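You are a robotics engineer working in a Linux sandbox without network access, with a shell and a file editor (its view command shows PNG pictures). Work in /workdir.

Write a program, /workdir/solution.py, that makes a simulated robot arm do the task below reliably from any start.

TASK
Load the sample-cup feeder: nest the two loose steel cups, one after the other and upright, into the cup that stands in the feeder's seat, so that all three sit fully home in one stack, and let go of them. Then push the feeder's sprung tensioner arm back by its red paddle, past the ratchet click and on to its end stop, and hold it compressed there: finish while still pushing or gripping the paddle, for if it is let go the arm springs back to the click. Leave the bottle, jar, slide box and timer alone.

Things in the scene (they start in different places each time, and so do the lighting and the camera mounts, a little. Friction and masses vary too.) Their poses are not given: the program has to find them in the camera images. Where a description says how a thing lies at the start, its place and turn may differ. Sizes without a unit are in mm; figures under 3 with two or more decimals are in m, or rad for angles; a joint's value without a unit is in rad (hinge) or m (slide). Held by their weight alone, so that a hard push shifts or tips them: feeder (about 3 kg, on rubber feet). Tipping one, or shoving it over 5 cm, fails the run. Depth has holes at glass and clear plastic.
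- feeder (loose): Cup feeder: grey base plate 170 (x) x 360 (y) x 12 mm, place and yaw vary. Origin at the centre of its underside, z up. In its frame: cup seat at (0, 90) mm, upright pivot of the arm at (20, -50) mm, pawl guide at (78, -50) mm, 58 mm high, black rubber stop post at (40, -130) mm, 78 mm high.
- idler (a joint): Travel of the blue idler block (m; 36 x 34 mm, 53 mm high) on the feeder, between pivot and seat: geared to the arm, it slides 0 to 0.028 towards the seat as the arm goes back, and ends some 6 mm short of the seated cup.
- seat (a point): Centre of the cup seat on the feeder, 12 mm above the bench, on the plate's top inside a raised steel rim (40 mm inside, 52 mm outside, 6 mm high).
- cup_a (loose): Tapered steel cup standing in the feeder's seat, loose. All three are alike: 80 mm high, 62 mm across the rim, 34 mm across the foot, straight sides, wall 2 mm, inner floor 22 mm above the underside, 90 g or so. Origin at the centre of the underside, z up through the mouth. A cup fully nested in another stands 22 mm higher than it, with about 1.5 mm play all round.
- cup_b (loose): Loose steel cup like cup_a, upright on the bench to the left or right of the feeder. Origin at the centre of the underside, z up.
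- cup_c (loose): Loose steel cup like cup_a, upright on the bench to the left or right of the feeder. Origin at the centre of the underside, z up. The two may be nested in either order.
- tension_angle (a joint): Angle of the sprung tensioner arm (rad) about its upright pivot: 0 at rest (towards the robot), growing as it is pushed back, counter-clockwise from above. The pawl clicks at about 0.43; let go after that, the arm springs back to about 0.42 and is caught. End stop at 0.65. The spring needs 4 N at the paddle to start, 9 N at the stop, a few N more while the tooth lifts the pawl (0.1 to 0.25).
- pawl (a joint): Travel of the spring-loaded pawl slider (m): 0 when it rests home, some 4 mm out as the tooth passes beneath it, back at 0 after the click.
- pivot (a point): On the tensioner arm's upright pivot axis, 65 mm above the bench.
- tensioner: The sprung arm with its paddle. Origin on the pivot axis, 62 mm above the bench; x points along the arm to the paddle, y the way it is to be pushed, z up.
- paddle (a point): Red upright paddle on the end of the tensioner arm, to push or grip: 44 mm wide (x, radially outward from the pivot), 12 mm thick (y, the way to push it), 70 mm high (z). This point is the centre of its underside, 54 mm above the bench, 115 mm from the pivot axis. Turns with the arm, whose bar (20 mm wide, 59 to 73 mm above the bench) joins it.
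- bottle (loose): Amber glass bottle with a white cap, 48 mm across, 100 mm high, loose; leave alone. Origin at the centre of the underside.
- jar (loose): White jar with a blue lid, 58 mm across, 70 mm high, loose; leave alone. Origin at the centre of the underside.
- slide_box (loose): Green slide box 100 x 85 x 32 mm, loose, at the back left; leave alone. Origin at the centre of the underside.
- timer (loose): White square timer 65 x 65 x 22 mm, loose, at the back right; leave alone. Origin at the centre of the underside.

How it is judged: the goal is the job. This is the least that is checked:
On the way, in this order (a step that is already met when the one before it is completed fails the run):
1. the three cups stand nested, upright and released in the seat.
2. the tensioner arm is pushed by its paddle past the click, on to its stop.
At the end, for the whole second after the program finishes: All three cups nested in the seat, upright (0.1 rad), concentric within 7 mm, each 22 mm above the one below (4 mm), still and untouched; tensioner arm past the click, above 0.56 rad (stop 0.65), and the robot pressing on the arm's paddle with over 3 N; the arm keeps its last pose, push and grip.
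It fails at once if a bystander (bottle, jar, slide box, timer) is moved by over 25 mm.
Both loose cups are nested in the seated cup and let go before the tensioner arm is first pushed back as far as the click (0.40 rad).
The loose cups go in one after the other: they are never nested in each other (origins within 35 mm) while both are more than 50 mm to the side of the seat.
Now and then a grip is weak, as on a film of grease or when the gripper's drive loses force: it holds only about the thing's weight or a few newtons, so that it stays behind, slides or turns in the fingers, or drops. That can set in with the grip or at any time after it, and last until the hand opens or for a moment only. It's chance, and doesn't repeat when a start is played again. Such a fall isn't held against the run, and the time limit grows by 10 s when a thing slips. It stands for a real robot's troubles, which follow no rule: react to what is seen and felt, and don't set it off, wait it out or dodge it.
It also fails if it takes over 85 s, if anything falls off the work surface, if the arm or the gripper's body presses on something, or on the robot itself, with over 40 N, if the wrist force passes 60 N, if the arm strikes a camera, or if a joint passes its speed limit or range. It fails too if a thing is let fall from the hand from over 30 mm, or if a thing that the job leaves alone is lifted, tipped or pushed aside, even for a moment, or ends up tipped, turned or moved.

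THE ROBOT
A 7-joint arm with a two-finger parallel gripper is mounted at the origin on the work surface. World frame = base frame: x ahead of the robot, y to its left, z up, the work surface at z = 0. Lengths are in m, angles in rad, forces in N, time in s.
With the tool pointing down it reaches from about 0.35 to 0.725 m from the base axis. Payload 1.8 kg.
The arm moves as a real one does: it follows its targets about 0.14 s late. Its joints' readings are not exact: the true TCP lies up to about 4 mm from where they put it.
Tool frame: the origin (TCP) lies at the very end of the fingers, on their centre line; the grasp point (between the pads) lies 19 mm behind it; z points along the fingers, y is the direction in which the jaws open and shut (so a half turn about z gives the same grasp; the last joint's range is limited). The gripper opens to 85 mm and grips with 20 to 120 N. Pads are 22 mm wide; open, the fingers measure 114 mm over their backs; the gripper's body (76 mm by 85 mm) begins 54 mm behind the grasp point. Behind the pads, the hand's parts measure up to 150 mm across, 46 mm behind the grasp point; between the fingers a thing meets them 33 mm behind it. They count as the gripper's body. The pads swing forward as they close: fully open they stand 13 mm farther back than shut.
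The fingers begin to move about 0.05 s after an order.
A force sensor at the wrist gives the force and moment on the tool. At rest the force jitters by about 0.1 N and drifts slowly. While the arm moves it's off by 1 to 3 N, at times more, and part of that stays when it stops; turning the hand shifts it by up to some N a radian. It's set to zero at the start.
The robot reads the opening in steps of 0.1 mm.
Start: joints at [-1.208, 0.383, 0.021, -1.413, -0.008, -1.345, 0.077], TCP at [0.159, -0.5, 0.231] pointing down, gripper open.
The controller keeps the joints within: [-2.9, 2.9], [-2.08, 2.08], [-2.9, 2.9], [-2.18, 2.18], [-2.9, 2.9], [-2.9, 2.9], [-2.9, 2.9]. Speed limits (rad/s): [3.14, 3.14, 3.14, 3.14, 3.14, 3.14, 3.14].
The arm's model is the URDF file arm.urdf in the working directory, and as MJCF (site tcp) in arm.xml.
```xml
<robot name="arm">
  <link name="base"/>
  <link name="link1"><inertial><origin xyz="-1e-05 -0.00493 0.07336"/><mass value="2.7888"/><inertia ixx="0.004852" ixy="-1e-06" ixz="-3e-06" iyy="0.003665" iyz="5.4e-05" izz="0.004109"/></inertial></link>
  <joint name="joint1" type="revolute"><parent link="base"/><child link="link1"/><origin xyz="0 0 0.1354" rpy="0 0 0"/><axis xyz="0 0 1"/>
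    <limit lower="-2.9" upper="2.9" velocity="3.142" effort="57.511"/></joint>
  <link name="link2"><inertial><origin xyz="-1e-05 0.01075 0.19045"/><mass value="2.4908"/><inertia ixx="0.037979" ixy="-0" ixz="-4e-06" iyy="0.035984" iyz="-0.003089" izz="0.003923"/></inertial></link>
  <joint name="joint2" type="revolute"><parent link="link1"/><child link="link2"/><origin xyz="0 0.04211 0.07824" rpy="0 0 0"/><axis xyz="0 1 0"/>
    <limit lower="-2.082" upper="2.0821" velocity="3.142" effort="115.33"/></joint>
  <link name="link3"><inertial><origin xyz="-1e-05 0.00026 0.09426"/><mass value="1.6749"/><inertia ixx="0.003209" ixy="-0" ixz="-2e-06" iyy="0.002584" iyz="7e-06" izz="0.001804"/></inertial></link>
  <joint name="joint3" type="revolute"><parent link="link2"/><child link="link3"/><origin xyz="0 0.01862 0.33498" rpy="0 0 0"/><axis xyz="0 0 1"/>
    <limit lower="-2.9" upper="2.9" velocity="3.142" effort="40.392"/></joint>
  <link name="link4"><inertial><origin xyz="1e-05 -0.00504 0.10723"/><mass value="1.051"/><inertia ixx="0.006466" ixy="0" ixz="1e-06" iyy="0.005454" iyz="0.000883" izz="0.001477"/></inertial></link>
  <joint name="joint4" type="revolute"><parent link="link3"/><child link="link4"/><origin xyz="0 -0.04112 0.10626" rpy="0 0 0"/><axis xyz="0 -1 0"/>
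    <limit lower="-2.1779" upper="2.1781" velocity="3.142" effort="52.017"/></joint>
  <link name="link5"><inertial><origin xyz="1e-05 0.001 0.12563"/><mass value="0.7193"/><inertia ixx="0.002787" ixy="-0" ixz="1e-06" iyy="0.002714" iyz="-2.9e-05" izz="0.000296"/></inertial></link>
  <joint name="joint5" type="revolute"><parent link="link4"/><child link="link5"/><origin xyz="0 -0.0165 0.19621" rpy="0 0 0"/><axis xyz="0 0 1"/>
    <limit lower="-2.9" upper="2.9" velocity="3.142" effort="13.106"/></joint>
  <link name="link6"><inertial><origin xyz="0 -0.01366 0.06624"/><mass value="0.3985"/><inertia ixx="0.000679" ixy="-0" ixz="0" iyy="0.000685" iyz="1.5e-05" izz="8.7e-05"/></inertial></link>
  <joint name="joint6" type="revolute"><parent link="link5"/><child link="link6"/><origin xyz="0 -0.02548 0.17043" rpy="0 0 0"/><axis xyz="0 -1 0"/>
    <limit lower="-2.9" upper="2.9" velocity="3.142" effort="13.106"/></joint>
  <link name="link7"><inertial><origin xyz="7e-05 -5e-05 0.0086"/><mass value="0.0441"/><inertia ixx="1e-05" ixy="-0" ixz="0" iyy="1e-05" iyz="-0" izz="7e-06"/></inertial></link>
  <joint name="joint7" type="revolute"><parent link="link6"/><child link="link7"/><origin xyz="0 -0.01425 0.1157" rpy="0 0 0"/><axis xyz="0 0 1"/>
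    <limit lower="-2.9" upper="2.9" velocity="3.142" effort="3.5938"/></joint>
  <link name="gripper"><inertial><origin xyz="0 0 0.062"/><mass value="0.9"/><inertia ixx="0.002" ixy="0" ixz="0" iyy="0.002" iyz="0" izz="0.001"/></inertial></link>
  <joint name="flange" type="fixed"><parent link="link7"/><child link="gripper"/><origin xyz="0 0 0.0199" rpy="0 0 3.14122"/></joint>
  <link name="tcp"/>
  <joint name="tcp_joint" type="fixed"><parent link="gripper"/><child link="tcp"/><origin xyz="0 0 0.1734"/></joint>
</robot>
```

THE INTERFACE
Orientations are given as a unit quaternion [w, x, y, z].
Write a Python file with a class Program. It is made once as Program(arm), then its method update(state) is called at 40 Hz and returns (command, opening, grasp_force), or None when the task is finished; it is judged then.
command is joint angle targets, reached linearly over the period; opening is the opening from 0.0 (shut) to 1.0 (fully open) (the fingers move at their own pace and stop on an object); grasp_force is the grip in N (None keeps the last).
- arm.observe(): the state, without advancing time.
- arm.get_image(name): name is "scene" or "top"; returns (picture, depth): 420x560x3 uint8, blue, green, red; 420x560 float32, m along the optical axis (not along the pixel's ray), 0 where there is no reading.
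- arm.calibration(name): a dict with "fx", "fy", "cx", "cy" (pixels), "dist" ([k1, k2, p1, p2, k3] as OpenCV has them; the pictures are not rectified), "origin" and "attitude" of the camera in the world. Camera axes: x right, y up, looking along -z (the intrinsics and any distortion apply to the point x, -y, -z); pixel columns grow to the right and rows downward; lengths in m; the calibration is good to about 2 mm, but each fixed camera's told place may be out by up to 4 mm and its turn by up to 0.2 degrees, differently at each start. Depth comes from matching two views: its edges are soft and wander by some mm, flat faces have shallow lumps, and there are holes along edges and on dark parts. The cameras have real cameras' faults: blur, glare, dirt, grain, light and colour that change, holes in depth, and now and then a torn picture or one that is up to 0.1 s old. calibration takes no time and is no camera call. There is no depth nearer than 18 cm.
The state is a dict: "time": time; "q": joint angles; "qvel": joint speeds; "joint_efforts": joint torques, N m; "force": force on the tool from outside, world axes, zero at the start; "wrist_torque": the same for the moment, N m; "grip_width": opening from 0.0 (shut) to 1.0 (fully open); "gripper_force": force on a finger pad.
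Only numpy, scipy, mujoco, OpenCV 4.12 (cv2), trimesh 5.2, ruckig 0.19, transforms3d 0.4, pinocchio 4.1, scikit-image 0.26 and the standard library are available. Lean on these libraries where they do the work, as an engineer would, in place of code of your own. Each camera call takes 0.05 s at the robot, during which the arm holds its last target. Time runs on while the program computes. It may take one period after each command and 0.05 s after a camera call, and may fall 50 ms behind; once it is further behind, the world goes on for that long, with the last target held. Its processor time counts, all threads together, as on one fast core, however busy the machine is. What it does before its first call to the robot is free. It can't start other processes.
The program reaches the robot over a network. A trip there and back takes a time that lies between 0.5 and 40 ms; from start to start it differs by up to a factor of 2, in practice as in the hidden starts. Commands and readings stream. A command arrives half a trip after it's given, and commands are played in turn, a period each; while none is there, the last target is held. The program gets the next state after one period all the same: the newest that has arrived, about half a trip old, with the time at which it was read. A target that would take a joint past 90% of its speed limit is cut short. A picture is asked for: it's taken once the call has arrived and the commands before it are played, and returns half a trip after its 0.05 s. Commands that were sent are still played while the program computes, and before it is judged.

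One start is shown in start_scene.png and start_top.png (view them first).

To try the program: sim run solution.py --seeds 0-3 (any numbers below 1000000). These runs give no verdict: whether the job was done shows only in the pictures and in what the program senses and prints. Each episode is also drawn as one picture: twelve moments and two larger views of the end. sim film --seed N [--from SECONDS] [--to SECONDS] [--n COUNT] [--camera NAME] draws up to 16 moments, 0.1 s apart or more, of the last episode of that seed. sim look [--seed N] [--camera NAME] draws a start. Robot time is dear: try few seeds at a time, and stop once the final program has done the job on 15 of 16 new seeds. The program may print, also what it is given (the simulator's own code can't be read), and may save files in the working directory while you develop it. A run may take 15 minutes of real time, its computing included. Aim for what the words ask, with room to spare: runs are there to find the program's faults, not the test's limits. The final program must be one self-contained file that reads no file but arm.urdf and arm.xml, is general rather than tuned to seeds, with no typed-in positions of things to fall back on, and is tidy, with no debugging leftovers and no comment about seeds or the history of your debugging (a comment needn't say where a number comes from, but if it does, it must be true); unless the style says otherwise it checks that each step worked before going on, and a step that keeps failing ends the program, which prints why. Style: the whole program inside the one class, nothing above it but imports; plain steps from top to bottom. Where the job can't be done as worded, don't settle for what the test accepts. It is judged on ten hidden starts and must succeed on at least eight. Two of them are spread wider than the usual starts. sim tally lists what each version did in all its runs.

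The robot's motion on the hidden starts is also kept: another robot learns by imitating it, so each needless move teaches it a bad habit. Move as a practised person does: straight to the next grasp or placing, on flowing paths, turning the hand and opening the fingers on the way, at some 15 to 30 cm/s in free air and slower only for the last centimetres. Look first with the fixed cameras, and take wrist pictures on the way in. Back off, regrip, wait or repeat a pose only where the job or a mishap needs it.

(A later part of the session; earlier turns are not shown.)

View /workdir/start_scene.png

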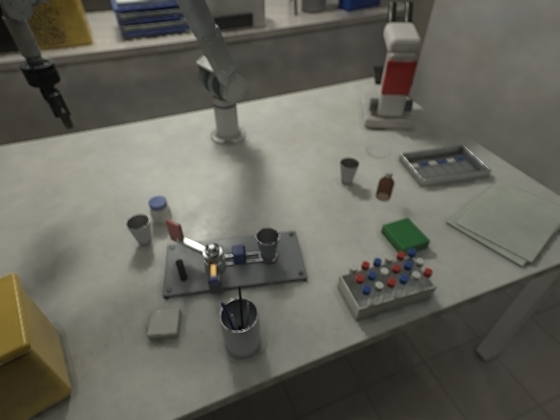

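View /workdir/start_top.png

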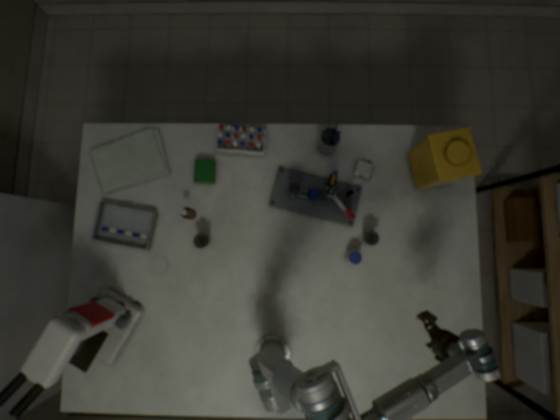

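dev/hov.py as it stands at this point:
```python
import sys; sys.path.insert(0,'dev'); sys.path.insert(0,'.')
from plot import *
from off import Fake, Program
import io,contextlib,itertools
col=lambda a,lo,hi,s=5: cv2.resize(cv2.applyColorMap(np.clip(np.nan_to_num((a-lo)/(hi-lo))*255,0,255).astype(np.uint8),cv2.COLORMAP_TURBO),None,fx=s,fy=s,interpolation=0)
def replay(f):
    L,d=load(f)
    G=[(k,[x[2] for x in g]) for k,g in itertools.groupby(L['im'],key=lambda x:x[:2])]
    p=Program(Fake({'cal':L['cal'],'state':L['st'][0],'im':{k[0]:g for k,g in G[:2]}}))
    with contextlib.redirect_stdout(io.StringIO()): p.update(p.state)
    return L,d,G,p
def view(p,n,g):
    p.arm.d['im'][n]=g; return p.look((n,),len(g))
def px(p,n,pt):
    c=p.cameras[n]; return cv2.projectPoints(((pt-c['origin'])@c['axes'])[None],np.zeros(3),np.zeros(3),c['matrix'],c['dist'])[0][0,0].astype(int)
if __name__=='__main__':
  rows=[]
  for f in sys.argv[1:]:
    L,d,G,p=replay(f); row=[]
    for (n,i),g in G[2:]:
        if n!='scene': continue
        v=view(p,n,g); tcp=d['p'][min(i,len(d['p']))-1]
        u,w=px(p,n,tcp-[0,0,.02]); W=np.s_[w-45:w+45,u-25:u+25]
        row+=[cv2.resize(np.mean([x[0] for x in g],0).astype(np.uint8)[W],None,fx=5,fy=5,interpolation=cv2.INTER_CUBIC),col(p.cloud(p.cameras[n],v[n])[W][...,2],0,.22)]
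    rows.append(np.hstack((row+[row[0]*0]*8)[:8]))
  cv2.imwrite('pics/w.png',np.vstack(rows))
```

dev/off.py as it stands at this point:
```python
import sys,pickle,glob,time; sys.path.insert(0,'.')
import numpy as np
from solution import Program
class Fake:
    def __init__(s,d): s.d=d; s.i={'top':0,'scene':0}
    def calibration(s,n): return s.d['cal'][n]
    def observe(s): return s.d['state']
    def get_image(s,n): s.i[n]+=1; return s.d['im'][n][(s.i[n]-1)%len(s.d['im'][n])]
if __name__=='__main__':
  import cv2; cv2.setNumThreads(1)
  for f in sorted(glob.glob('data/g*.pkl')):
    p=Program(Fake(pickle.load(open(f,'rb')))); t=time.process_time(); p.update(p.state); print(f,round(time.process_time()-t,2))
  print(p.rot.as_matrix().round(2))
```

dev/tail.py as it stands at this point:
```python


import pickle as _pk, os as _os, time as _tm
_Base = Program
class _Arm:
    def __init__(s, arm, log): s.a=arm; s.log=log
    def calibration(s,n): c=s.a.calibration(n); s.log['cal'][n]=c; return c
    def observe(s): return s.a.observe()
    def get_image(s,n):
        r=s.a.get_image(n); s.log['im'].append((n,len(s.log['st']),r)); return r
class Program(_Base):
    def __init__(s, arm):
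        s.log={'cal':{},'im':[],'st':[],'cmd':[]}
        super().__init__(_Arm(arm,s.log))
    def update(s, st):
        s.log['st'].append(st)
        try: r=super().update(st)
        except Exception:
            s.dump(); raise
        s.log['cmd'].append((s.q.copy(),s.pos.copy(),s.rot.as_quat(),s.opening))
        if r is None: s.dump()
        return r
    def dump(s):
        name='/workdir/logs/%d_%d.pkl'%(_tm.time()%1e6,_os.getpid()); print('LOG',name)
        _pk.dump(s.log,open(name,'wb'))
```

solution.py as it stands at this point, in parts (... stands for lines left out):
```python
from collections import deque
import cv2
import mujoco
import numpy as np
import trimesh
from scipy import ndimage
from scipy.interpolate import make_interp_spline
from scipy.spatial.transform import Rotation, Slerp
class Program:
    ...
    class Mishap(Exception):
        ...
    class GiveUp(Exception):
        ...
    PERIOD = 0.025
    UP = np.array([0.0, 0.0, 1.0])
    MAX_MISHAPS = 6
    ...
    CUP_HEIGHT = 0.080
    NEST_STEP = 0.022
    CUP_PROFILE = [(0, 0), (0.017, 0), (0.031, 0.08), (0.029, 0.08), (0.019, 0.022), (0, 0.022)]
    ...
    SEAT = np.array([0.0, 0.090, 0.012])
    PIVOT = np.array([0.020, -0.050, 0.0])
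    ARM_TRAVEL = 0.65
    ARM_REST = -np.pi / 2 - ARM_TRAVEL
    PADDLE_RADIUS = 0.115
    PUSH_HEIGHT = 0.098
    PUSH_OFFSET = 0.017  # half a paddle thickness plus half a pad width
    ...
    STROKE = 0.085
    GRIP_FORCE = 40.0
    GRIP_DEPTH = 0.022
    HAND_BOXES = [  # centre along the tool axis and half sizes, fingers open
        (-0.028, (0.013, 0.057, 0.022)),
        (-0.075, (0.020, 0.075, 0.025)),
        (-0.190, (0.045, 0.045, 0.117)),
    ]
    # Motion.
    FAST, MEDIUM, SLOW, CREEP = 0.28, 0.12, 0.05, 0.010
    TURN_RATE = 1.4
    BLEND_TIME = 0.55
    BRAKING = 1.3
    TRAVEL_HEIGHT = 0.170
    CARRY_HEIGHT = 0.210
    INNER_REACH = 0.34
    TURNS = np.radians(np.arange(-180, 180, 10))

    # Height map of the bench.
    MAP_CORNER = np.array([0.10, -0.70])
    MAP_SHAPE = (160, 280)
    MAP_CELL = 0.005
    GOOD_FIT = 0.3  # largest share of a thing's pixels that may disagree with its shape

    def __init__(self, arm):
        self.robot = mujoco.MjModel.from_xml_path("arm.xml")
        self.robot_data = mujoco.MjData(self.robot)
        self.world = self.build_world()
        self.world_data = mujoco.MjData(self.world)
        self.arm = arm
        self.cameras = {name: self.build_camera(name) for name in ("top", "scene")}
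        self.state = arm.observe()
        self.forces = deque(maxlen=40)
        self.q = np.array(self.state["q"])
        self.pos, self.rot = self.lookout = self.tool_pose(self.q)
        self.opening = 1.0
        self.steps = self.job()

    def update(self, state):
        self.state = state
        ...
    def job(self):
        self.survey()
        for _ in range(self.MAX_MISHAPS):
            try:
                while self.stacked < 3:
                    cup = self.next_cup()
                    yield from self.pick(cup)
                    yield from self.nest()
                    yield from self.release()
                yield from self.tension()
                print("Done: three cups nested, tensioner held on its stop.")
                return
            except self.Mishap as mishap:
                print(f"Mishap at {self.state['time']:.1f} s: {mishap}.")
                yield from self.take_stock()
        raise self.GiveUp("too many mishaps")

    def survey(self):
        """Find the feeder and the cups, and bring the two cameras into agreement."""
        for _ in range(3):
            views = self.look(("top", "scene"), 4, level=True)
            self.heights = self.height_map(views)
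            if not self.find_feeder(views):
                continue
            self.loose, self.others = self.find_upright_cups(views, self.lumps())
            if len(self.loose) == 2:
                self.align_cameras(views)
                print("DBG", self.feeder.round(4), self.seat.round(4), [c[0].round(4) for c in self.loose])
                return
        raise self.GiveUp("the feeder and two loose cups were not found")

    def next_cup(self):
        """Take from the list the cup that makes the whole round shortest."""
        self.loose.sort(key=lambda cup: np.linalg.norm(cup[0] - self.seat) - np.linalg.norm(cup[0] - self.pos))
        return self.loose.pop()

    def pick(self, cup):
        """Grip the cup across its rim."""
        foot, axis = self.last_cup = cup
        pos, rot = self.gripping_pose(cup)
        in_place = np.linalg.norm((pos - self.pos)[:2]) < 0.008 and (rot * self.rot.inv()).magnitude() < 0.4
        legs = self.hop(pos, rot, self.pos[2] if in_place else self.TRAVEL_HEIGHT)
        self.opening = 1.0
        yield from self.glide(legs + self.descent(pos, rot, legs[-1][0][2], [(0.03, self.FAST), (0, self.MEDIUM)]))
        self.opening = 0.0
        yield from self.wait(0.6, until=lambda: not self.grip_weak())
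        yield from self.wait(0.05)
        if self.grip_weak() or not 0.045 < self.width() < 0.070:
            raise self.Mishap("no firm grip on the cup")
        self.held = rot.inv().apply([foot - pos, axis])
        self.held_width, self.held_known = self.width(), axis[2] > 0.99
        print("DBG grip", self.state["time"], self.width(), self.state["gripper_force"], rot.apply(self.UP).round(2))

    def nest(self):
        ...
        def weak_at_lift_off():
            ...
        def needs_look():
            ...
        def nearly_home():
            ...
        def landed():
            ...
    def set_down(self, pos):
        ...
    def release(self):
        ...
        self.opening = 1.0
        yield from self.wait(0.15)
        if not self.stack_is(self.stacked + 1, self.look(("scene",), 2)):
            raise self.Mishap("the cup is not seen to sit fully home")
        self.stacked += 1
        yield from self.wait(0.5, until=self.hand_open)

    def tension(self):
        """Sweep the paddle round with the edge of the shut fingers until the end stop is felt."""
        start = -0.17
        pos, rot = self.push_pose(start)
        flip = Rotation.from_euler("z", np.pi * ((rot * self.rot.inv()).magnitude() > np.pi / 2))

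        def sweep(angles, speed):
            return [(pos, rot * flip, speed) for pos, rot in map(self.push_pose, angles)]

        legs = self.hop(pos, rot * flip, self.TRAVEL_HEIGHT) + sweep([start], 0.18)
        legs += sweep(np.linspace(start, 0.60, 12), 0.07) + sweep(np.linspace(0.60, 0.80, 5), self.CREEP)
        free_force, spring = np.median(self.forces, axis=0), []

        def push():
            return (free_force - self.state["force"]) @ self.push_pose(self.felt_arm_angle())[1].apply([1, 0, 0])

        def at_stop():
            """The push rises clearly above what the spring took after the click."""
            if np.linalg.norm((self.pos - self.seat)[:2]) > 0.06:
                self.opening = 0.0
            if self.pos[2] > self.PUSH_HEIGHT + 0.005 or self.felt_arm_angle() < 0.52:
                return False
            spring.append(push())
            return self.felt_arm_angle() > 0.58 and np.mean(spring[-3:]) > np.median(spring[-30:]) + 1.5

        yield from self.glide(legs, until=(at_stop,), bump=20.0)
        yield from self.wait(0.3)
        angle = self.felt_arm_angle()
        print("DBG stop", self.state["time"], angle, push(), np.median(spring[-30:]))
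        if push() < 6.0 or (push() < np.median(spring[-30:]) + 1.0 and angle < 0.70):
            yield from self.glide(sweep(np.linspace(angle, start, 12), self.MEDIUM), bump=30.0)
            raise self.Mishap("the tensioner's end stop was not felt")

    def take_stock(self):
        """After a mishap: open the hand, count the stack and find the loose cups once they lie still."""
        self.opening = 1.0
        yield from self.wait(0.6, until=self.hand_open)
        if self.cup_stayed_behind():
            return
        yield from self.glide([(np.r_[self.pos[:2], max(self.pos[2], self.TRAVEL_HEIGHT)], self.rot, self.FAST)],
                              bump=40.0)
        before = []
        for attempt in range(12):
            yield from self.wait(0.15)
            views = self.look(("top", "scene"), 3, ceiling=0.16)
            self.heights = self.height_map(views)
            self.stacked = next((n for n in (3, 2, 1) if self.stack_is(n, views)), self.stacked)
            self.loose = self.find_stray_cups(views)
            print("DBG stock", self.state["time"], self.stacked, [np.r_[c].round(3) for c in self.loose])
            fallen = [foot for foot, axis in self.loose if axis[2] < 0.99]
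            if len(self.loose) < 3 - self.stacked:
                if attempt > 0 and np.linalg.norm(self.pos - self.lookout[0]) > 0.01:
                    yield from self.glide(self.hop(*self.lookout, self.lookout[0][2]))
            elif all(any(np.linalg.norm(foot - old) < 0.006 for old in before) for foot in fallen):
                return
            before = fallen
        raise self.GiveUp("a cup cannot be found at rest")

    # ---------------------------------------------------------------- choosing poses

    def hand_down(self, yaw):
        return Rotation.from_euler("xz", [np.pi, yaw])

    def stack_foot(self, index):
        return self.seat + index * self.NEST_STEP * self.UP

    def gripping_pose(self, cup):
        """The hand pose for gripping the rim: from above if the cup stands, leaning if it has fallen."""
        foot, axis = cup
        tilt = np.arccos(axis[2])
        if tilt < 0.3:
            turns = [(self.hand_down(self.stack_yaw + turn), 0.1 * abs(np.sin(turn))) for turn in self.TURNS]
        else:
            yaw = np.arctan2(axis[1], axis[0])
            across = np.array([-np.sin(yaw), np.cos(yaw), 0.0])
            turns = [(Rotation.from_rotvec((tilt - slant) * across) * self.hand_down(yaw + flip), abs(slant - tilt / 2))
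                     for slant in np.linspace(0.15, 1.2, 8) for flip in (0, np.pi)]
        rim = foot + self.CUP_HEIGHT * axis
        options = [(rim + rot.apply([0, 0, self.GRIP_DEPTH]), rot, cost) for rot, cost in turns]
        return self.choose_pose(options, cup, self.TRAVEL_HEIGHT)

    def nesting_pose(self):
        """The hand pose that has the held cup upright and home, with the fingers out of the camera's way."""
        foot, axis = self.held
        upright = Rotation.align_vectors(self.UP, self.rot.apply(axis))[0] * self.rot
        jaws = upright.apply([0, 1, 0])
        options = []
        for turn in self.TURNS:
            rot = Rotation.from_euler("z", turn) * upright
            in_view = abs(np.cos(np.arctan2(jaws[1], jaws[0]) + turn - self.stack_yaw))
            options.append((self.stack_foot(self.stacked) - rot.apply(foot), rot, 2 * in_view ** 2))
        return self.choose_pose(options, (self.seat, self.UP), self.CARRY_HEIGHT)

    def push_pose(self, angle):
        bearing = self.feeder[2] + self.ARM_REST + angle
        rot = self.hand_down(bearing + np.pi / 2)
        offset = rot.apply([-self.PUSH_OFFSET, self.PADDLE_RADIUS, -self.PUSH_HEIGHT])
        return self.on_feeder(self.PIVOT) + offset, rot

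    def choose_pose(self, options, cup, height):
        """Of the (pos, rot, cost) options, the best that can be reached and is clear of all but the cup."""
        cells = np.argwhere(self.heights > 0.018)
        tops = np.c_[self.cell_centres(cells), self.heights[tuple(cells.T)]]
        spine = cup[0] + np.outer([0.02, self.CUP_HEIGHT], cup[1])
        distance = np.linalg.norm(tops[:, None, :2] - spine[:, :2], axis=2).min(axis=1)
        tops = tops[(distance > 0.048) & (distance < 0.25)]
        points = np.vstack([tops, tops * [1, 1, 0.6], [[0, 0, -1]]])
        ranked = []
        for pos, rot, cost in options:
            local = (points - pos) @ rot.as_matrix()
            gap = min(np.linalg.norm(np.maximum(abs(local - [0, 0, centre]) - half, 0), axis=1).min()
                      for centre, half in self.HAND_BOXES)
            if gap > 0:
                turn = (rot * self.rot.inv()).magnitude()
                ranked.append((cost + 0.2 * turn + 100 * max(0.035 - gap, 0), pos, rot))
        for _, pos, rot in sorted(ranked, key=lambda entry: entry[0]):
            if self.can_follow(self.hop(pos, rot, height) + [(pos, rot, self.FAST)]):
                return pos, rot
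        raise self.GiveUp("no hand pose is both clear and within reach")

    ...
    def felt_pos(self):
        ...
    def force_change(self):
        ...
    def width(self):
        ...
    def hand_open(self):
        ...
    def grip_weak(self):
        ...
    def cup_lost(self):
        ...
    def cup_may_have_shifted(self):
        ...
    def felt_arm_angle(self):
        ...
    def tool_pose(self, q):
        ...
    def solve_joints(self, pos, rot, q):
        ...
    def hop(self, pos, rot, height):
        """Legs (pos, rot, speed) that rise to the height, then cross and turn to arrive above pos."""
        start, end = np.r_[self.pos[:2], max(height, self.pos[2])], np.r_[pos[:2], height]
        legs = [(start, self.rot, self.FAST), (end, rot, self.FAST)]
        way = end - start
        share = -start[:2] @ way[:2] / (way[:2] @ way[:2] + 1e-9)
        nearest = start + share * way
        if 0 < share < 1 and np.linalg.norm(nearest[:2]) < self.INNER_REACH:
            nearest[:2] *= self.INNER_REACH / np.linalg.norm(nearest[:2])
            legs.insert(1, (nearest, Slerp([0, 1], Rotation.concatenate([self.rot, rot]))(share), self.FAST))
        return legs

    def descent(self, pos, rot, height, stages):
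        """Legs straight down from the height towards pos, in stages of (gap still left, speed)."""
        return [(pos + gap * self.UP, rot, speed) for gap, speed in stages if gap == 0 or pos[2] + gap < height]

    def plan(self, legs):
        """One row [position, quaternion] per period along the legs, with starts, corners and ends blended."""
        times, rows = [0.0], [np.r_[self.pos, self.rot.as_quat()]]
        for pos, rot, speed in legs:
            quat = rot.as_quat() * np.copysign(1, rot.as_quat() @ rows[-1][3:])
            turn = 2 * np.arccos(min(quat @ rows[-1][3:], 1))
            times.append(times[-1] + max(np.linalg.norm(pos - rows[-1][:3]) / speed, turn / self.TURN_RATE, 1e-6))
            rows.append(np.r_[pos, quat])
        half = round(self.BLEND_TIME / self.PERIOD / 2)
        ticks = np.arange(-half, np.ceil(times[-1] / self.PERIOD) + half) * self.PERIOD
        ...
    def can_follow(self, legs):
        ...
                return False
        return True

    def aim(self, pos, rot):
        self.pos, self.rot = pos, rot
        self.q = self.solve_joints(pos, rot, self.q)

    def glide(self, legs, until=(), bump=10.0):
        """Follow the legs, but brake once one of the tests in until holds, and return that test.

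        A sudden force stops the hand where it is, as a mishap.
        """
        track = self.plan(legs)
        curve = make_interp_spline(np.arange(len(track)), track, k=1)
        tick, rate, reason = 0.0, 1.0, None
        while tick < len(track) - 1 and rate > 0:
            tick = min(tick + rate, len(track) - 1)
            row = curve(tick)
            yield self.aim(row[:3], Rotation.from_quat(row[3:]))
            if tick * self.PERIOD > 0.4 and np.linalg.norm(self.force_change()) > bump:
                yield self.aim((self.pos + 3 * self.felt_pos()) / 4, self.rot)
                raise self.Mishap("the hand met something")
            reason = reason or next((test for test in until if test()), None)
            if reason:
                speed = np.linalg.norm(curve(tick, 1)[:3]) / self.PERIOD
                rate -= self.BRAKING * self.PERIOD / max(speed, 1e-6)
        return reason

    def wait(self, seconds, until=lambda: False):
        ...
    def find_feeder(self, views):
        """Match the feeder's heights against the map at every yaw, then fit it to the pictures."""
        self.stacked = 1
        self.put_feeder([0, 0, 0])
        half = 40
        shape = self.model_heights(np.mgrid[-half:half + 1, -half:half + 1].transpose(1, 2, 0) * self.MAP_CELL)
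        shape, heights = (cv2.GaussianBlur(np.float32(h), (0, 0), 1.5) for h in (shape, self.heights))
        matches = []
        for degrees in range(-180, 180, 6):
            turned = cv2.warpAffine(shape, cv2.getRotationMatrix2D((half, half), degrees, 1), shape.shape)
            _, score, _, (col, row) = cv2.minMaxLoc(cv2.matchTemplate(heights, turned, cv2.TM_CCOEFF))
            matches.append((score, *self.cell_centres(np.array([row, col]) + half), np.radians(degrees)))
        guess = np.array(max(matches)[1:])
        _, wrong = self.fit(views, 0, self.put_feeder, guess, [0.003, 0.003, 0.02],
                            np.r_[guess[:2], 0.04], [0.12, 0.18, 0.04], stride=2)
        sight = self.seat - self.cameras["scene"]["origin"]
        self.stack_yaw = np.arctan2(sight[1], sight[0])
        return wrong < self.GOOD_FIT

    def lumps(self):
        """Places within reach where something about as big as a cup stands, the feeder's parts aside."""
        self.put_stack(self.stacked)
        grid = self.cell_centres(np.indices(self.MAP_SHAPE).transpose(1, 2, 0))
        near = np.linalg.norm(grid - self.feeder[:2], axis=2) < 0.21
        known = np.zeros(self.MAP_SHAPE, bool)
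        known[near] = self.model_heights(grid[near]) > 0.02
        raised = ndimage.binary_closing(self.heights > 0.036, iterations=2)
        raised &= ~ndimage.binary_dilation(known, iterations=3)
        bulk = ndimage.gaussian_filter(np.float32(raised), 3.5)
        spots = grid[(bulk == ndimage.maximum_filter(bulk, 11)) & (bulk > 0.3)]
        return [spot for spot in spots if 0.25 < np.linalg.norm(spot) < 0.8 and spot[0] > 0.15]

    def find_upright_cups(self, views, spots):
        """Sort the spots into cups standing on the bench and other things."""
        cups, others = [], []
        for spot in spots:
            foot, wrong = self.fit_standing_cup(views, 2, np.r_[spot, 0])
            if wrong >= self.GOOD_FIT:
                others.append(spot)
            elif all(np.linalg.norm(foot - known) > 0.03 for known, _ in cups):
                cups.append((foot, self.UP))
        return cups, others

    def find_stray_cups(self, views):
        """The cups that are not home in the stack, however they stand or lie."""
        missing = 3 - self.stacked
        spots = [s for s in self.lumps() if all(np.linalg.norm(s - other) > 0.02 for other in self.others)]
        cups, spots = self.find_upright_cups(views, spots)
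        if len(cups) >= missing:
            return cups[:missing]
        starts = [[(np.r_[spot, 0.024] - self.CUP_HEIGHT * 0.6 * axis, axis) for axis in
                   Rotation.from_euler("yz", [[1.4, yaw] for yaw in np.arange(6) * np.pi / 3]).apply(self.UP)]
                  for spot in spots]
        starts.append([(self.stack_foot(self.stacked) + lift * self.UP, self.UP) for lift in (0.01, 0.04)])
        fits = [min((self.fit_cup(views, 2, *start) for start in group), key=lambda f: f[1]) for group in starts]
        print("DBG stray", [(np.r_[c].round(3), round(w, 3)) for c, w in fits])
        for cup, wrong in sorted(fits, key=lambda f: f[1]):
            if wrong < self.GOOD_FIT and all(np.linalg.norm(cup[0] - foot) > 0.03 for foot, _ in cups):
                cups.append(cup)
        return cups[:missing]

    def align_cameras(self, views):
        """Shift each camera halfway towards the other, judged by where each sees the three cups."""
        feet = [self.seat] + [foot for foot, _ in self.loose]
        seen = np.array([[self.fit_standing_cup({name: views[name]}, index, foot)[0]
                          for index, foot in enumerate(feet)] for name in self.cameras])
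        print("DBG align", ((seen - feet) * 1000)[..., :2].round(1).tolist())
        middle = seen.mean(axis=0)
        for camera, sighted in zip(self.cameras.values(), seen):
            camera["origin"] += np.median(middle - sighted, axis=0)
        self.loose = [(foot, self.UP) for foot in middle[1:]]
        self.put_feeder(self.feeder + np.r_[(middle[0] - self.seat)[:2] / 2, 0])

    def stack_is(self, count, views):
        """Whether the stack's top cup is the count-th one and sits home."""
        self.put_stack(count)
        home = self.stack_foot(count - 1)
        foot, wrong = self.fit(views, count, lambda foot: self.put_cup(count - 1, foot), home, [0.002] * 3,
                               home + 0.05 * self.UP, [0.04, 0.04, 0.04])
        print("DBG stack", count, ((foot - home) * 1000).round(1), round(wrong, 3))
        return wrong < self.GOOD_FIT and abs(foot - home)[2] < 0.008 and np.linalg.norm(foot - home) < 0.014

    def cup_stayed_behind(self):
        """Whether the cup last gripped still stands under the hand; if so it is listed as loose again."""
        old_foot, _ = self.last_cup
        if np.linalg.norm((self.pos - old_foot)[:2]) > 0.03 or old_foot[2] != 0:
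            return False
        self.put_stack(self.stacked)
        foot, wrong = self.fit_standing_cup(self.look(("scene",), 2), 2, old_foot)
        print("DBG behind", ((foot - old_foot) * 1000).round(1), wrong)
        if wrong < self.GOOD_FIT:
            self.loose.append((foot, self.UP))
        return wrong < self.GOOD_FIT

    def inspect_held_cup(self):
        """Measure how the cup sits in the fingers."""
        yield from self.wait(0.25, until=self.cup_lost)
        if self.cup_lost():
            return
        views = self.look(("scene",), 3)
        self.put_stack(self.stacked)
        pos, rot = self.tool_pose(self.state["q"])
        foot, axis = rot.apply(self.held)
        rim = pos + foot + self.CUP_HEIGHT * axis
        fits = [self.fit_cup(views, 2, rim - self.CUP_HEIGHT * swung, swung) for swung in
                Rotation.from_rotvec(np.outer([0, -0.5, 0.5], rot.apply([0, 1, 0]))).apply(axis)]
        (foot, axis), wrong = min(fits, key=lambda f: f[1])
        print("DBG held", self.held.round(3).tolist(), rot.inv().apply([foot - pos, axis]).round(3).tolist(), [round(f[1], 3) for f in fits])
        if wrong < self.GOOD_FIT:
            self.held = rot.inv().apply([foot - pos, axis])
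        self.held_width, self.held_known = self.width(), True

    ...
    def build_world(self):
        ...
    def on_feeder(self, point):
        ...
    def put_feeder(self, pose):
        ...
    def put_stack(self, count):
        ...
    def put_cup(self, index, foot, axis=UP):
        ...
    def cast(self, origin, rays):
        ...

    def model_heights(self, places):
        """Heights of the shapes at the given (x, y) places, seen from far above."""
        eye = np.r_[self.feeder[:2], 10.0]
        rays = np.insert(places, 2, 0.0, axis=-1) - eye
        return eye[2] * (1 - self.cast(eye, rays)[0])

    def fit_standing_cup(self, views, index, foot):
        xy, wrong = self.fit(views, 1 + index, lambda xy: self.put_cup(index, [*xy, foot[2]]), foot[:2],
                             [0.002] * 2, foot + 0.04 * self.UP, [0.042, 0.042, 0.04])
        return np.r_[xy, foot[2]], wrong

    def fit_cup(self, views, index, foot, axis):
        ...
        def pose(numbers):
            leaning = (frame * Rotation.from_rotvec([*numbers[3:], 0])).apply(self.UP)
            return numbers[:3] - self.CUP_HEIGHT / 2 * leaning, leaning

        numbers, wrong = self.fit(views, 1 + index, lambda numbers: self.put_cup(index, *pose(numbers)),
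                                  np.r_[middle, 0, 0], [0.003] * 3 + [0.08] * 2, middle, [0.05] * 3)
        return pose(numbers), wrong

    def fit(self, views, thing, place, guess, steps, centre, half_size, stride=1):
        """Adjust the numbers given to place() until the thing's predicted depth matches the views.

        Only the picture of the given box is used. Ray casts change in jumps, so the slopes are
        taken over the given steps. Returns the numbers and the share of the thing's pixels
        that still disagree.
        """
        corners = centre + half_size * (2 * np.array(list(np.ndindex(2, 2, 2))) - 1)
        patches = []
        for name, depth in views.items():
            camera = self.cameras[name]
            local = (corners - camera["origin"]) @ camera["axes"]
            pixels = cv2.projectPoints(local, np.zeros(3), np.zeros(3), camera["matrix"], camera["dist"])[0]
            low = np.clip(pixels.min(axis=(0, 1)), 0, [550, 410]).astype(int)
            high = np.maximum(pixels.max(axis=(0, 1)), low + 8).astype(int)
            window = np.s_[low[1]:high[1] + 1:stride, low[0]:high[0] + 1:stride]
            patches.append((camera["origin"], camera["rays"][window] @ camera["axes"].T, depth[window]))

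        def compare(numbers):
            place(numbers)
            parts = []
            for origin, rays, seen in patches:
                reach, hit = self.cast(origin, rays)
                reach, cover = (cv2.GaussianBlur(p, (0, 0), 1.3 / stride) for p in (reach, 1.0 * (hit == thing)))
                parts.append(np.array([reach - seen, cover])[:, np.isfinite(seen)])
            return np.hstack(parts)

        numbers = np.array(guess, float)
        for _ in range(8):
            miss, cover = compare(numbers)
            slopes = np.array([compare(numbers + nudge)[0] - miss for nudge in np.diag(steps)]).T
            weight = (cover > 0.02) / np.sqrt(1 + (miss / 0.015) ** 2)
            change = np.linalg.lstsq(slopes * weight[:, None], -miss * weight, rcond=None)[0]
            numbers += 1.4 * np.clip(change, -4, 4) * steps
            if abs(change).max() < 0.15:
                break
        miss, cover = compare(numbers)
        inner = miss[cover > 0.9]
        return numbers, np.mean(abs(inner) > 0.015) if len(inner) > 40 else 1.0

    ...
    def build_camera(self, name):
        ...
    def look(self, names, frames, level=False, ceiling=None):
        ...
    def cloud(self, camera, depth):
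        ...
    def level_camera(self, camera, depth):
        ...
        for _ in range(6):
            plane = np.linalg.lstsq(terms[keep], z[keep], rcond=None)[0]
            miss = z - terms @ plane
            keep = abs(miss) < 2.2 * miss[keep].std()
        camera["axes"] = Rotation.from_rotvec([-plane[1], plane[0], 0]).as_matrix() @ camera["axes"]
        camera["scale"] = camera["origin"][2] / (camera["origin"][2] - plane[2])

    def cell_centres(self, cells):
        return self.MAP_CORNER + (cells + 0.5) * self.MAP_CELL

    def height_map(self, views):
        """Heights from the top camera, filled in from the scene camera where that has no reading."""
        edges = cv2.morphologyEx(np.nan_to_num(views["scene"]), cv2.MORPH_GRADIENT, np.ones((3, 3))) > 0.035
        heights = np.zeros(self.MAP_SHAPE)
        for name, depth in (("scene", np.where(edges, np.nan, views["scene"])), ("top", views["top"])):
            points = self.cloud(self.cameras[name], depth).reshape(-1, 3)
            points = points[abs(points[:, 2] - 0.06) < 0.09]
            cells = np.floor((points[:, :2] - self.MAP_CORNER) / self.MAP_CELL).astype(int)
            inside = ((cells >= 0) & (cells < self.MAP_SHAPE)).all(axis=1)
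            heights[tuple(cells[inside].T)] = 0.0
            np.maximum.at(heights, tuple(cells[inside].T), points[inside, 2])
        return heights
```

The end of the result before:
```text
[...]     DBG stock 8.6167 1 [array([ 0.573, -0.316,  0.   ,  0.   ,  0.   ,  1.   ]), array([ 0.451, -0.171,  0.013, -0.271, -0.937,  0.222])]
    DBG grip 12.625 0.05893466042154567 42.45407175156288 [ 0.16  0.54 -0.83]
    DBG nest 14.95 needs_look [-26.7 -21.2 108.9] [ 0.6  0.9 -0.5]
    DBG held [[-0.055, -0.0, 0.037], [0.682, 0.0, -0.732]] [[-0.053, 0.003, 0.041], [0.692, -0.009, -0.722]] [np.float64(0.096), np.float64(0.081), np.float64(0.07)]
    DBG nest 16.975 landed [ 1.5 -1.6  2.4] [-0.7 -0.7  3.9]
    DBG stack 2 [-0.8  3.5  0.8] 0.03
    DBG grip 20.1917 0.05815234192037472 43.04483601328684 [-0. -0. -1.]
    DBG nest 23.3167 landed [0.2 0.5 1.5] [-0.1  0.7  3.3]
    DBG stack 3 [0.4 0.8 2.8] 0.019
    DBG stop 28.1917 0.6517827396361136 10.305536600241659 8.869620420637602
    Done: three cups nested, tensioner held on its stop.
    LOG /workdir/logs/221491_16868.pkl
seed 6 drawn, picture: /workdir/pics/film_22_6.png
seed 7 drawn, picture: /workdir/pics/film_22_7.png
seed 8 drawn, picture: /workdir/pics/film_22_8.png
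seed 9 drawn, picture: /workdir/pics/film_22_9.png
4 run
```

```bash
cd /workdir; sim film --seed 8 --from 4.5 --to 34 --n 16 --camera scene; sim film --seed 6 --from 18.5 --to 24.5 --n 12 --camera scene; python dev/hov.py logs/221494_16864.pkl >/dev/null; rm logs/221691*
```

View /workdir/pics/film_22_8.png

```text
picture: /workdir/pics/part_1_8.png
picture: /workdir/pics/part_2_6.png
```

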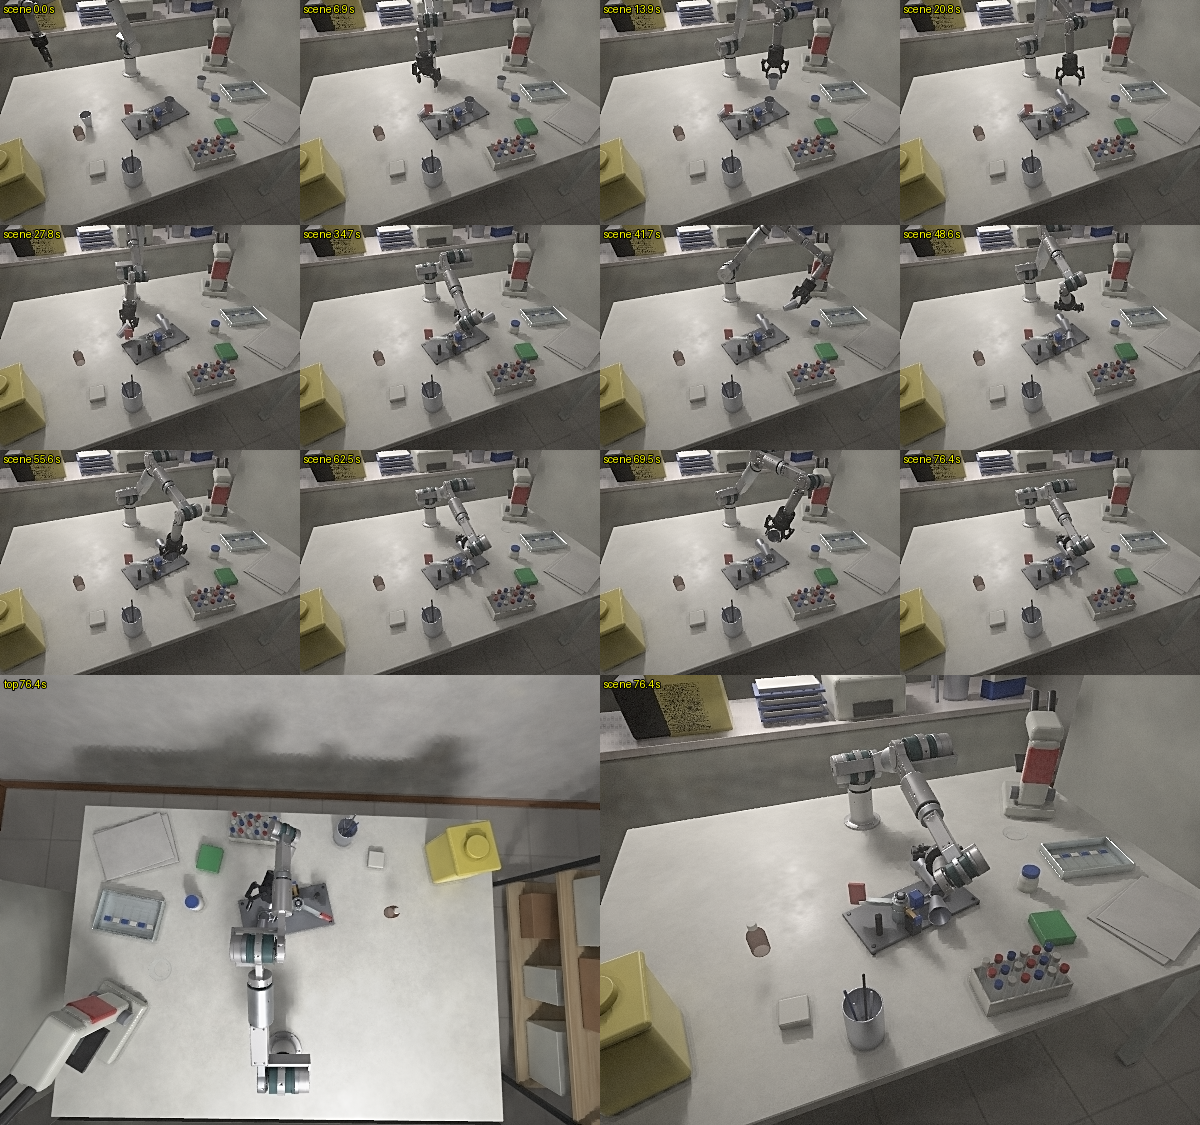

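```bash
cd /workdir; python - <<'E'
s=open('solution.py').read()
def swap(start,end,new):
    global s
    a=s.index(start); b=s.index(end,a); s=s[:a]+new+s[b:]
def rep(a,b):
    global s
    assert s.count(a)==1,(s.count(a),a); s=s.replace(a,b)
swap('    def survey(self)','    def next_cup','''    def survey(self):
        """Find the feeder and the two loose cups, and note what else stands on the bench."""
        for _ in range(3):
            views = self.look(("top", "scene"), 4, level=True)
            self.heights = self.height_map(views)
            if not self.find_feeder(views):
                continue
            seated = self.sight_cup(views, 0, self.seat)
            loose = [self.sight_cup(views, 2, np.r_[spot, 0]) for spot in self.lumps()]
            loose = [sightings for sightings in loose if sightings]
            if seated and len(loose) == 2:
                break
        else:
            raise self.GiveUp("the feeder, its cup and two loose cups were not found")
        seated, *loose = self.align_cameras([seated, *loose])
        self.put_feeder(self.feeder + np.r_[(seated - self.seat)[:2] / 2, 0])
        self.loose = [(foot, self.UP) for foot in loose]
        self.bystanders = ndimage.binary_dilation(self.heights > 0.036, iterations=2)
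        for foot in (seated, *loose):
            self.bystanders &= np.linalg.norm(self.map_places - foot[:2], axis=2) > 0.05
        print("DBG", self.feeder.round(4), self.seat.round(4), [c[0].round(4) for c in self.loose])

''')
rep('''        yield from self.wait(0.6, until=lambda: not self.grip_weak())
        yield from self.wait(0.05)
''','''        yield from self.wait(0.6, until=lambda: self.width() < 0.064)
        yield from self.wait(0.075)
''')
rep("self.width(), axis[2] > 0.99","self.width(), axis is self.UP")
swap('    def tension(self)','    # ---------------------------------------------------------------- choosing','''    def tension(self):
        """Sweep the paddle round with the edge of the shut fingers until the end stop is felt."""
        start, slow_from, end = -0.17, 0.60, 0.80
        for flip in sorted((0, np.pi), key=lambda flip: self.turn_to(self.push_pose(start, flip)[1])):
            legs = self.hop(*self.push_pose(start, flip), self.TRAVEL_HEIGHT) + [(*self.push_pose(start, flip), 0.18)]
            legs += self.sweep(start, slow_from, flip, 0.07) + self.sweep(slow_from, end, flip, self.CREEP)
            if self.can_follow(legs):
                break
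        else:
            raise self.GiveUp("the paddle is out of reach")
        free_force, spring = np.zeros(3), deque([0.0], maxlen=30)

        def push():
            return (free_force - self.forces[-1]) @ self.push_pose(self.felt_arm_angle(), 0)[1].apply([1, 0, 0])

        def at_stop():
            """Whether the push has risen clearly above what the spring takes after the click."""
            if self.pos[2] > self.PUSH_HEIGHT + 0.005:
                free_force[:] = np.median(self.forces, axis=0)
            elif self.felt_arm_angle() > 0.52:
                spring.append(push())
                return self.felt_arm_angle() > 0.58 and np.mean(list(spring)[-3:]) > np.median(spring) + 1.6
            return False

        yield from self.glide(legs, until=(at_stop,), bump=20.0, shut_above=self.TRAVEL_HEIGHT - 0.015)
        yield from self.wait(0.3)
        angle = self.felt_arm_angle()
        print("DBG stop", self.state["time"], angle, push(), np.median(spring))
        if push() < 6.0 or (push() < np.median(spring) + 0.8 and angle < 0.70):
            yield from self.glide(self.sweep(angle, start, flip, self.MEDIUM), bump=30.0)
            raise self.Mishap("the tensioner's end stop was not felt")

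    def take_stock(self):
        """After a mishap: open the hand, count the stack and find the loose cups once they lie still."""
        self.opening = 1.0
        yield from self.wait(0.6, until=self.hand_open)
        if self.cup_stayed_behind():
            return
        if self.pos[2] < self.TRAVEL_HEIGHT - 0.001:
            yield from self.glide([(np.r_[self.pos[:2], self.TRAVEL_HEIGHT], self.rot, self.FAST)], bump=40.0)
            yield from self.wait(0.15)
        before = []
        for _ in range(10):
            views = self.look(("top", "scene"), 3, ceiling=0.16)
            self.heights = self.height_map(views)
            askew = self.recount_stack(views)
            self.loose = [] if askew is None else askew + self.find_stray_cups(views, 3 - self.stacked - len(askew))
            print("DBG stock", self.state["time"], self.stacked, askew, [np.r_[c].round(3) for c in self.loose])
            fallen = [foot for foot, axis in self.loose if axis[2] < 0.9]
            if askew is None or len(self.loose) < 3 - self.stacked:
                if np.linalg.norm(self.pos - self.lookout[0]) > 0.01:
                    yield from self.glide(self.hop(*self.lookout, self.lookout[0][2]))
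            elif all(any(np.linalg.norm(foot - old) < 0.006 for old in before) for foot in fallen):
                self.loose = askew or self.loose
                return
            before = fallen
            yield
        raise self.GiveUp("the stack has been upset" if askew is None else "a cup cannot be found at rest")

''')
rep('''                while self.stacked < 3:
                    cup = self.next_cup()
''','''                while self.stacked < 3:
                    if not self.loose:
                        yield from self.take_stock()
                    cup = self.next_cup()
''')
rep('''            turns = [(self.hand_down(self.stack_yaw + turn), 0.1 * abs(np.sin(turn))) for turn in self.TURNS]''',
'''            turns = [(self.hand_down(self.stack_yaw + turn, foot), 0.1 * abs(np.sin(turn))) for turn in self.TURNS]''')
rep('''    def hand_down(self, yaw):
        return Rotation.from_euler("xz", [np.pi, yaw])
''','''    def hand_down(self, yaw, place=None):
        """The hand pointing down; for a place too near or too far for that, leaning just enough to reach it."""
        rot = Rotation.from_euler("xz", [np.pi, yaw])
        if place is None:
            return rot
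        radius = np.linalg.norm(place[:2])
        lean = (np.clip(radius, *self.REACH) - radius) / self.WRIST_TO_TCP
        return Rotation.from_rotvec(lean * np.cross(self.UP, place) / radius) * rot

    def turn_to(self, rot):
        return (rot * self.rot.inv()).magnitude()
''')
rep("    INNER_REACH = 0.34\n","    REACH = (0.37, 0.725)\n    WRIST_TO_TCP = 0.309\n    BASE_CLEARANCE = 0.34\n")
s=s.replace("self.INNER_REACH","self.BASE_CLEARANCE")
rep("and (rot * self.rot.inv()).magnitude() < 0.4","and self.turn_to(rot) < 0.4")
rep('''                turn = (rot * self.rot.inv()).magnitude()
                ranked.append((cost + 0.2 * turn + 100''','''                ranked.append((cost + 0.2 * self.turn_to(rot) + 100''')
swap('    def nesting_pose','    def choose_pose','''    def nesting_pose(self):
        """The hand pose that has the held cup upright and home, and hides it least from the scene camera."""
        foot, axis = self.held
        upright = Rotation.align_vectors(self.UP, self.rot.apply(axis))[0] * self.rot
        sight = np.array([np.cos(self.stack_yaw), np.sin(self.stack_yaw), 0.0])
        options = []
        for turn in self.TURNS:
            rot = Rotation.from_euler("z", turn) * upright
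            _, finger_in_view, body_in_view = sight @ rot.as_matrix()
            cost = finger_in_view ** 2 + 6 * max(body_in_view - 0.2, 0)
            options.append((self.stack_foot(self.stacked) - rot.apply(foot), rot, cost))
        return self.choose_pose(options, (self.seat, self.UP), self.CARRY_HEIGHT)

    def push_pose(self, angle, flip):
        """The hand pose that has the edge of the shut fingers against the paddle at this angle."""
        bearing = self.feeder[2] + self.ARM_REST + angle
        offset = Rotation.from_euler("z", bearing).apply([self.PADDLE_RADIUS, -self.PUSH_OFFSET, self.PUSH_HEIGHT])
        pos = self.on_feeder(self.PIVOT) + offset
        return pos, self.hand_down(bearing + np.pi / 2 + flip, pos)

''')
swap('    def descent(','    def plan(','''    def descent(self, pos, rot, height, stages):
        """Legs straight down from the height towards pos, in stages of (gap still left, speed)."""
        return [(np.r_[pos[:2], min(pos[2] + gap, height)], rot, speed) for gap, speed in stages]

    def sweep(self, start, end, flip, speed):
        """Legs along the paddle's arc."""
        return [(*self.push_pose(angle, flip), speed) for angle in np.linspace(start, end, 10)]

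''')
rep("def glide(self, legs, until=(), bump=10.0):","def glide(self, legs, until=(), bump=10.0, shut_above=np.inf):")
rep('''        A sudden force stops the hand where it is, as a mishap.
''','''        A sudden force above bump stops the hand where it is, as a mishap. The fingers are shut
        on the way once the hand is higher than shut_above.
''')
rep('''            row = curve(tick)
''','''            row = curve(tick)
            if row[2] > shut_above:
                self.opening = 0.0
''')
swap('    def lumps(self)','    def stack_is','''    def lumps(self):
        """Places within reach where something about as big as a cup stands, known things aside."""
        self.put_stack(self.stacked)
        near = np.linalg.norm(self.map_places - self.feeder[:2], axis=2) < 0.21
        feeder = np.zeros(self.MAP_SHAPE, bool)
        feeder[near] = self.model_heights(self.map_places[near]) > 0.02
        raised = ndimage.binary_closing(self.heights > 0.036, iterations=2)
        raised &= ~(self.bystanders | ndimage.binary_dilation(feeder, iterations=3))
        bulk = ndimage.gaussian_filter(np.float32(raised), 3.5)
        peaks = (bulk == ndimage.maximum_filter(bulk, 11)) & (bulk > 0.25)
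        return [spot for spot in self.map_places[peaks] if 0.25 < np.linalg.norm(spot) < 0.8]

    def sight_cup(self, views, index, foot):
        """For each camera that sees a cup standing near foot, where it sees it."""
        sightings = {}
        for name, depth in views.items():
            xy, wrong = self.fit({name: depth}, 1 + index, lambda xy: self.put_cup(index, [*xy, foot[2]]), foot[:2],
                                 [0.002] * 2, foot + self.CUP_HEIGHT / 2 * self.UP, [0.045, 0.045, 0.04])
            if wrong < self.GOOD_FIT:
                sightings[name] = foot = np.r_[xy, foot[2]]
        return sightings

    def align_cameras(self, cups):
        """Shift each camera halfway towards the other, judged by their sightings; return the cups' places."""
        gaps = [cup["top"] - cup["scene"] for cup in cups if len(cup) == 2] or [np.zeros(3)]
        shifts = {"top": -np.median(gaps, axis=0) / 2, "scene": np.median(gaps, axis=0) / 2}
        print("DBG align", (np.array(gaps) * 1000)[:, :2].round(1).tolist())
        for name, shift in shifts.items():
            self.cameras[name]["origin"] += shift
        return [np.mean([foot + shifts[name] for name, foot in cup.items()], axis=0) for cup in cups]

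    def find_stray_cups(self, views, count):
        """Up to count cups away from the seat, standing or fallen."""
        cups, unexplained = [], []
        for spot in self.lumps():
            sightings = self.sight_cup(views, 2, np.r_[spot, 0])
            if sightings:
                cups.append((np.mean(list(sightings.values()), axis=0), self.UP))
            else:
                unexplained.append(spot)
        axes = [self.UP, *Rotation.from_euler("yz", [[1.4, yaw] for yaw in self.TURNS[::6]]).apply(self.UP)]
        for spot in unexplained if len(cups) < count else []:
            starts = [(np.r_[spot, 0.03 + 0.025 * axis[2]] - 0.045 * axis, axis) for axis in axes]
            cup, wrong = self.fit_cup(views, starts)
            print("DBG stray", spot, np.r_[cup].round(3), round(wrong, 3))
            middles = [foot + self.CUP_HEIGHT / 2 * axis for foot, axis in (cup, (self.seat, self.UP), *cups)]
            if wrong < self.GOOD_FIT and all(np.linalg.norm((middles[0] - m)[:2]) > 0.035 for m in middles[1:]):
                cups.append(cup)
        return cups[:count]

    def recount_stack(self, views):
        """Update the count of cups that are home. Returns a list of any cup stuck on top, or None if in doubt."""
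        for count in range(self.stacked, min(self.stacked + 1, 3) + 1):
            if self.stack_is(count, views):
                self.stacked = count
                return []
        if self.stacked == 3:
            return None
        self.put_stack(self.stacked)
        home = self.stack_foot(self.stacked)
        (foot, axis), wrong = self.fit_cup(views, [(home + lift * self.UP, self.UP) for lift in (0.015, 0.04)])
        print("DBG askew", ((foot - home) * 1000).round(1), axis.round(2), wrong)
        stuck = wrong < self.GOOD_FIT and foot[2] > home[2] + 0.005 and np.linalg.norm((foot - home)[:2]) < 0.03
        return [(foot, axis)] if stuck else None

''')
swap('    def cup_stayed_behind','    def inspect_held','''    def cup_stayed_behind(self):
        """Whether the cup last gripped still stands under the hand; if so it is listed as loose again."""
        old_foot, axis = self.last_cup
        if axis is not self.UP or np.linalg.norm((self.pos - old_foot)[:2]) > 0.03:
            return False
        self.put_stack(self.stacked)
        foot = self.sight_cup(self.look(("scene",), 2), 2, old_foot).get("scene")
        print("DBG behind", foot, old_foot)
        if foot is not None:
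            self.loose.append((old_foot if np.linalg.norm(foot - old_foot) < 0.005 else foot, self.UP))
        return foot is not None

''')
swap('        fits = [self.fit_cup(views, 2, rim','        if wrong < self.GOOD_FIT:\n            self.held =','''        swings = Rotation.from_rotvec(np.outer([0, -0.5, 0.5], rot.apply([0, 1, 0]))).apply(axis)
        (foot, axis), wrong = self.fit_cup(views, [(rim - self.CUP_HEIGHT * swung, swung) for swung in swings])
        print("DBG held", self.held.round(3).tolist(), rot.inv().apply([foot - pos, axis]).round(3).tolist(), wrong)
''')
swap('    def fit_standing_cup','    def fit(self','''    def fit_cup(self, views, starts):
        """Fit a free cup's place and lean: coarsely from each starting pose, then finely from the best."""

        def refine(cup, stride):
            foot, axis = cup
            frame = Rotation.align_vectors(axis, self.UP)[0]
            middle = foot + self.CUP_HEIGHT / 2 * axis

            def pose(numbers):
                leaning = (frame * Rotation.from_rotvec([*numbers[3:], 0])).apply(self.UP)
                return numbers[:3] - self.CUP_HEIGHT / 2 * leaning, leaning

            numbers, wrong = self.fit(views, 3, lambda numbers: self.put_cup(2, *pose(numbers)), np.r_[middle, 0, 0],
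                                      stride * np.array([0.002] * 3 + [0.06] * 2), middle, [0.05] * 3, stride)
            return pose(numbers), wrong

        return refine(min((refine(start, 2) for start in starts), key=lambda result: result[1])[0], 1)

''')
rep("if len(inner) > 40 else 1.0","if len(inner) * stride ** 2 > 70 else 1.0")
rep('''        self.opening = 1.0
        self.steps''','''        self.opening = 1.0
        self.map_places = self.MAP_CORNER + (np.moveaxis(np.indices(self.MAP_SHAPE), 0, 2) + 0.5) * self.MAP_CELL
        self.bystanders = np.zeros(self.MAP_SHAPE, bool)
        self.stacked = 1
        self.steps''')
rep('''        self.stacked = 1
        self.put_feeder([0, 0, 0])''','''        self.put_feeder([0, 0, 0])''')
rep("*self.cell_centres(np.array([row, col]) + half)","*self.map_places[row + half, col + half]")
rep('''        cells = np.argwhere(self.heights > 0.018)
        tops = np.c_[self.cell_centres(cells), self.heights[tuple(cells.T)]]
''','''        tops = np.dstack([self.map_places, self.heights])[self.heights > 0.018]
''')
swap('    def cell_centres','    def height_map','')
rep("GOOD_FIT = 0.3 ","GOOD_FIT = 0.28 ")
open('solution.py','w').write(s)
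E
sed -i "s/r=s.a.get_image(n); s.log\['im'\].append((n,len(s.log\['st'\]),r)); return r/r=s.a.get_image(n)\n        if len(s.log['im'])<50: s.log['im'].append((n,len(s.log['st']),r))\n        return r/" dev/tail.py
export OMP_NUM_THREADS=1 OPENBLAS_NUM_THREADS=1; python dev/off.py
```

```text
DBG align [[4.5, 2.1], [1.8, -1.7], [0.8, -2.9]]
DBG [ 0.6094 -0.1257  0.0743] [ 0.6027 -0.0359  0.012 ] [array([0.3928, 0.3521, 0.    ]), array([0.5362, 0.366 , 0.    ])]
data/g000_952.pkl 0.81
DBG align [[5.3, 0.1], [8.5, 1.2], [4.0, 0.6]]
DBG [ 0.5447  0.0665 -0.3993] [0.5797 0.1494 0.012 ] [array([ 0.4413, -0.4841,  0.    ]), array([0.4885, 0.3235, 0.    ])]
data/g001_950.pkl 0.56
DBG align [[2.3, 1.0], [-0.7, -6.2], [-0.3, 0.3]]
DBG [ 0.4395 -0.1336 -0.3289] [ 0.4685 -0.0484  0.012 ] [array([ 0.4793, -0.4651,  0.    ]), array([0.5212, 0.2947, 0.    ])]
data/g002_948.pkl 0.36
DBG align [[-2.0, 3.5], [-3.2, 5.4], [-4.1, 5.3]]
DBG [0.5581 0.1145 0.3555] [0.5268 0.1989 0.012 ] [array([0.482 , 0.4269, 0.    ]), array([ 0.644 , -0.2991,  0.    ])]
data/g003_949.pkl 0.47
DBG align [[-2.8, -4.9], [-1.7, -3.5], [1.5, -3.4]]
DBG [ 0.6232 -0.0483 -0.2258] [0.6434 0.0394 0.012 ] [array([0.45  , 0.4491, 0.    ]), array([ 0.5189, -0.4465,  0.    ])]
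data/g004_3359.pkl 0.4
DBG align [[-1.1, -3.9], [-2.9, 1.0], [5.3, -2.4]]
DBG [ 0.5849  0.0371 -0.1821] [0.6012 0.1256 0.012 ] [array([ 0.4818, -0.3839,  0.    ]), array([0.5069, 0.4178, 0.    ])]
data/g005_3358.pkl 0.66
DBG align [[-2.2, 5.7], [0.9, 1.7], [-2.0, 2.2]]
DBG [ 0.6367  0.0769 -0.0985] [0.6455 0.1664 0.012 ] [array([0.3819, 0.4038, 0.    ]), array([0.5422, 0.3234, 0.    ])]
data/g006_3357.pkl 0.52
DBG align [[1.5, 1.9], [-0.2, 2.3], [1.9, 0.9]]
DBG [ 0.5277  0.1148 -0.3149] [0.5556 0.2004 0.012 ] [array([ 0.4142, -0.2766,  0.    ]), array([ 0.5147, -0.3725,  0.    ])]
data/g007_3353.pkl 0.36
DBG align [[0.9, -7.5], [2.5, -4.9], [2.5, -9.5]]
DBG [ 0.5862 -0.0469 -0.2781] [0.6109 0.0396 0.012 ] [array([ 0.3565, -0.2737,  0.    ]), array([0.5284, 0.4105, 0.    ])]
data/g008_5680.pkl 0.46
DBG align [[10.5, 0.2], [4.9, 1.5], [8.0, 5.1]]
DBG [ 0.6524 -0.0666  0.2284] [0.632  0.0211 0.012 ] [array([ 0.3456, -0.2784,  0.    ]), array([ 0.5735, -0.3154,  0.    ])]
data/g009_5676.pkl 0.4
DBG align [[3.4, -2.3], [-1.7, -0.2], [-3.0, -3.4]]
DBG [0.528  0.0035 0.2227] [0.5081 0.0912 0.012 ] [array([0.355 , 0.3889, 0.    ]), array([ 0.4582, -0.3676,  0.    ])]
data/g010_5675.pkl 0.72
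DBG align [[-2.0, 2.1], [0.4, 4.4], [2.1, -1.0]]
DBG [ 0.6182  0.0471 -0.3786] [0.6515 0.1307 0.012 ] [array([ 0.4657, -0.4561,  0.    ]), array([0.5725, 0.4057, 0.    ])]
data/g011_5678.pkl 0.84
[[ 0.31 -0.95  0.01]
 [-0.95 -0.31  0.01]
 [-0.   -0.01 -1.  ]]
```

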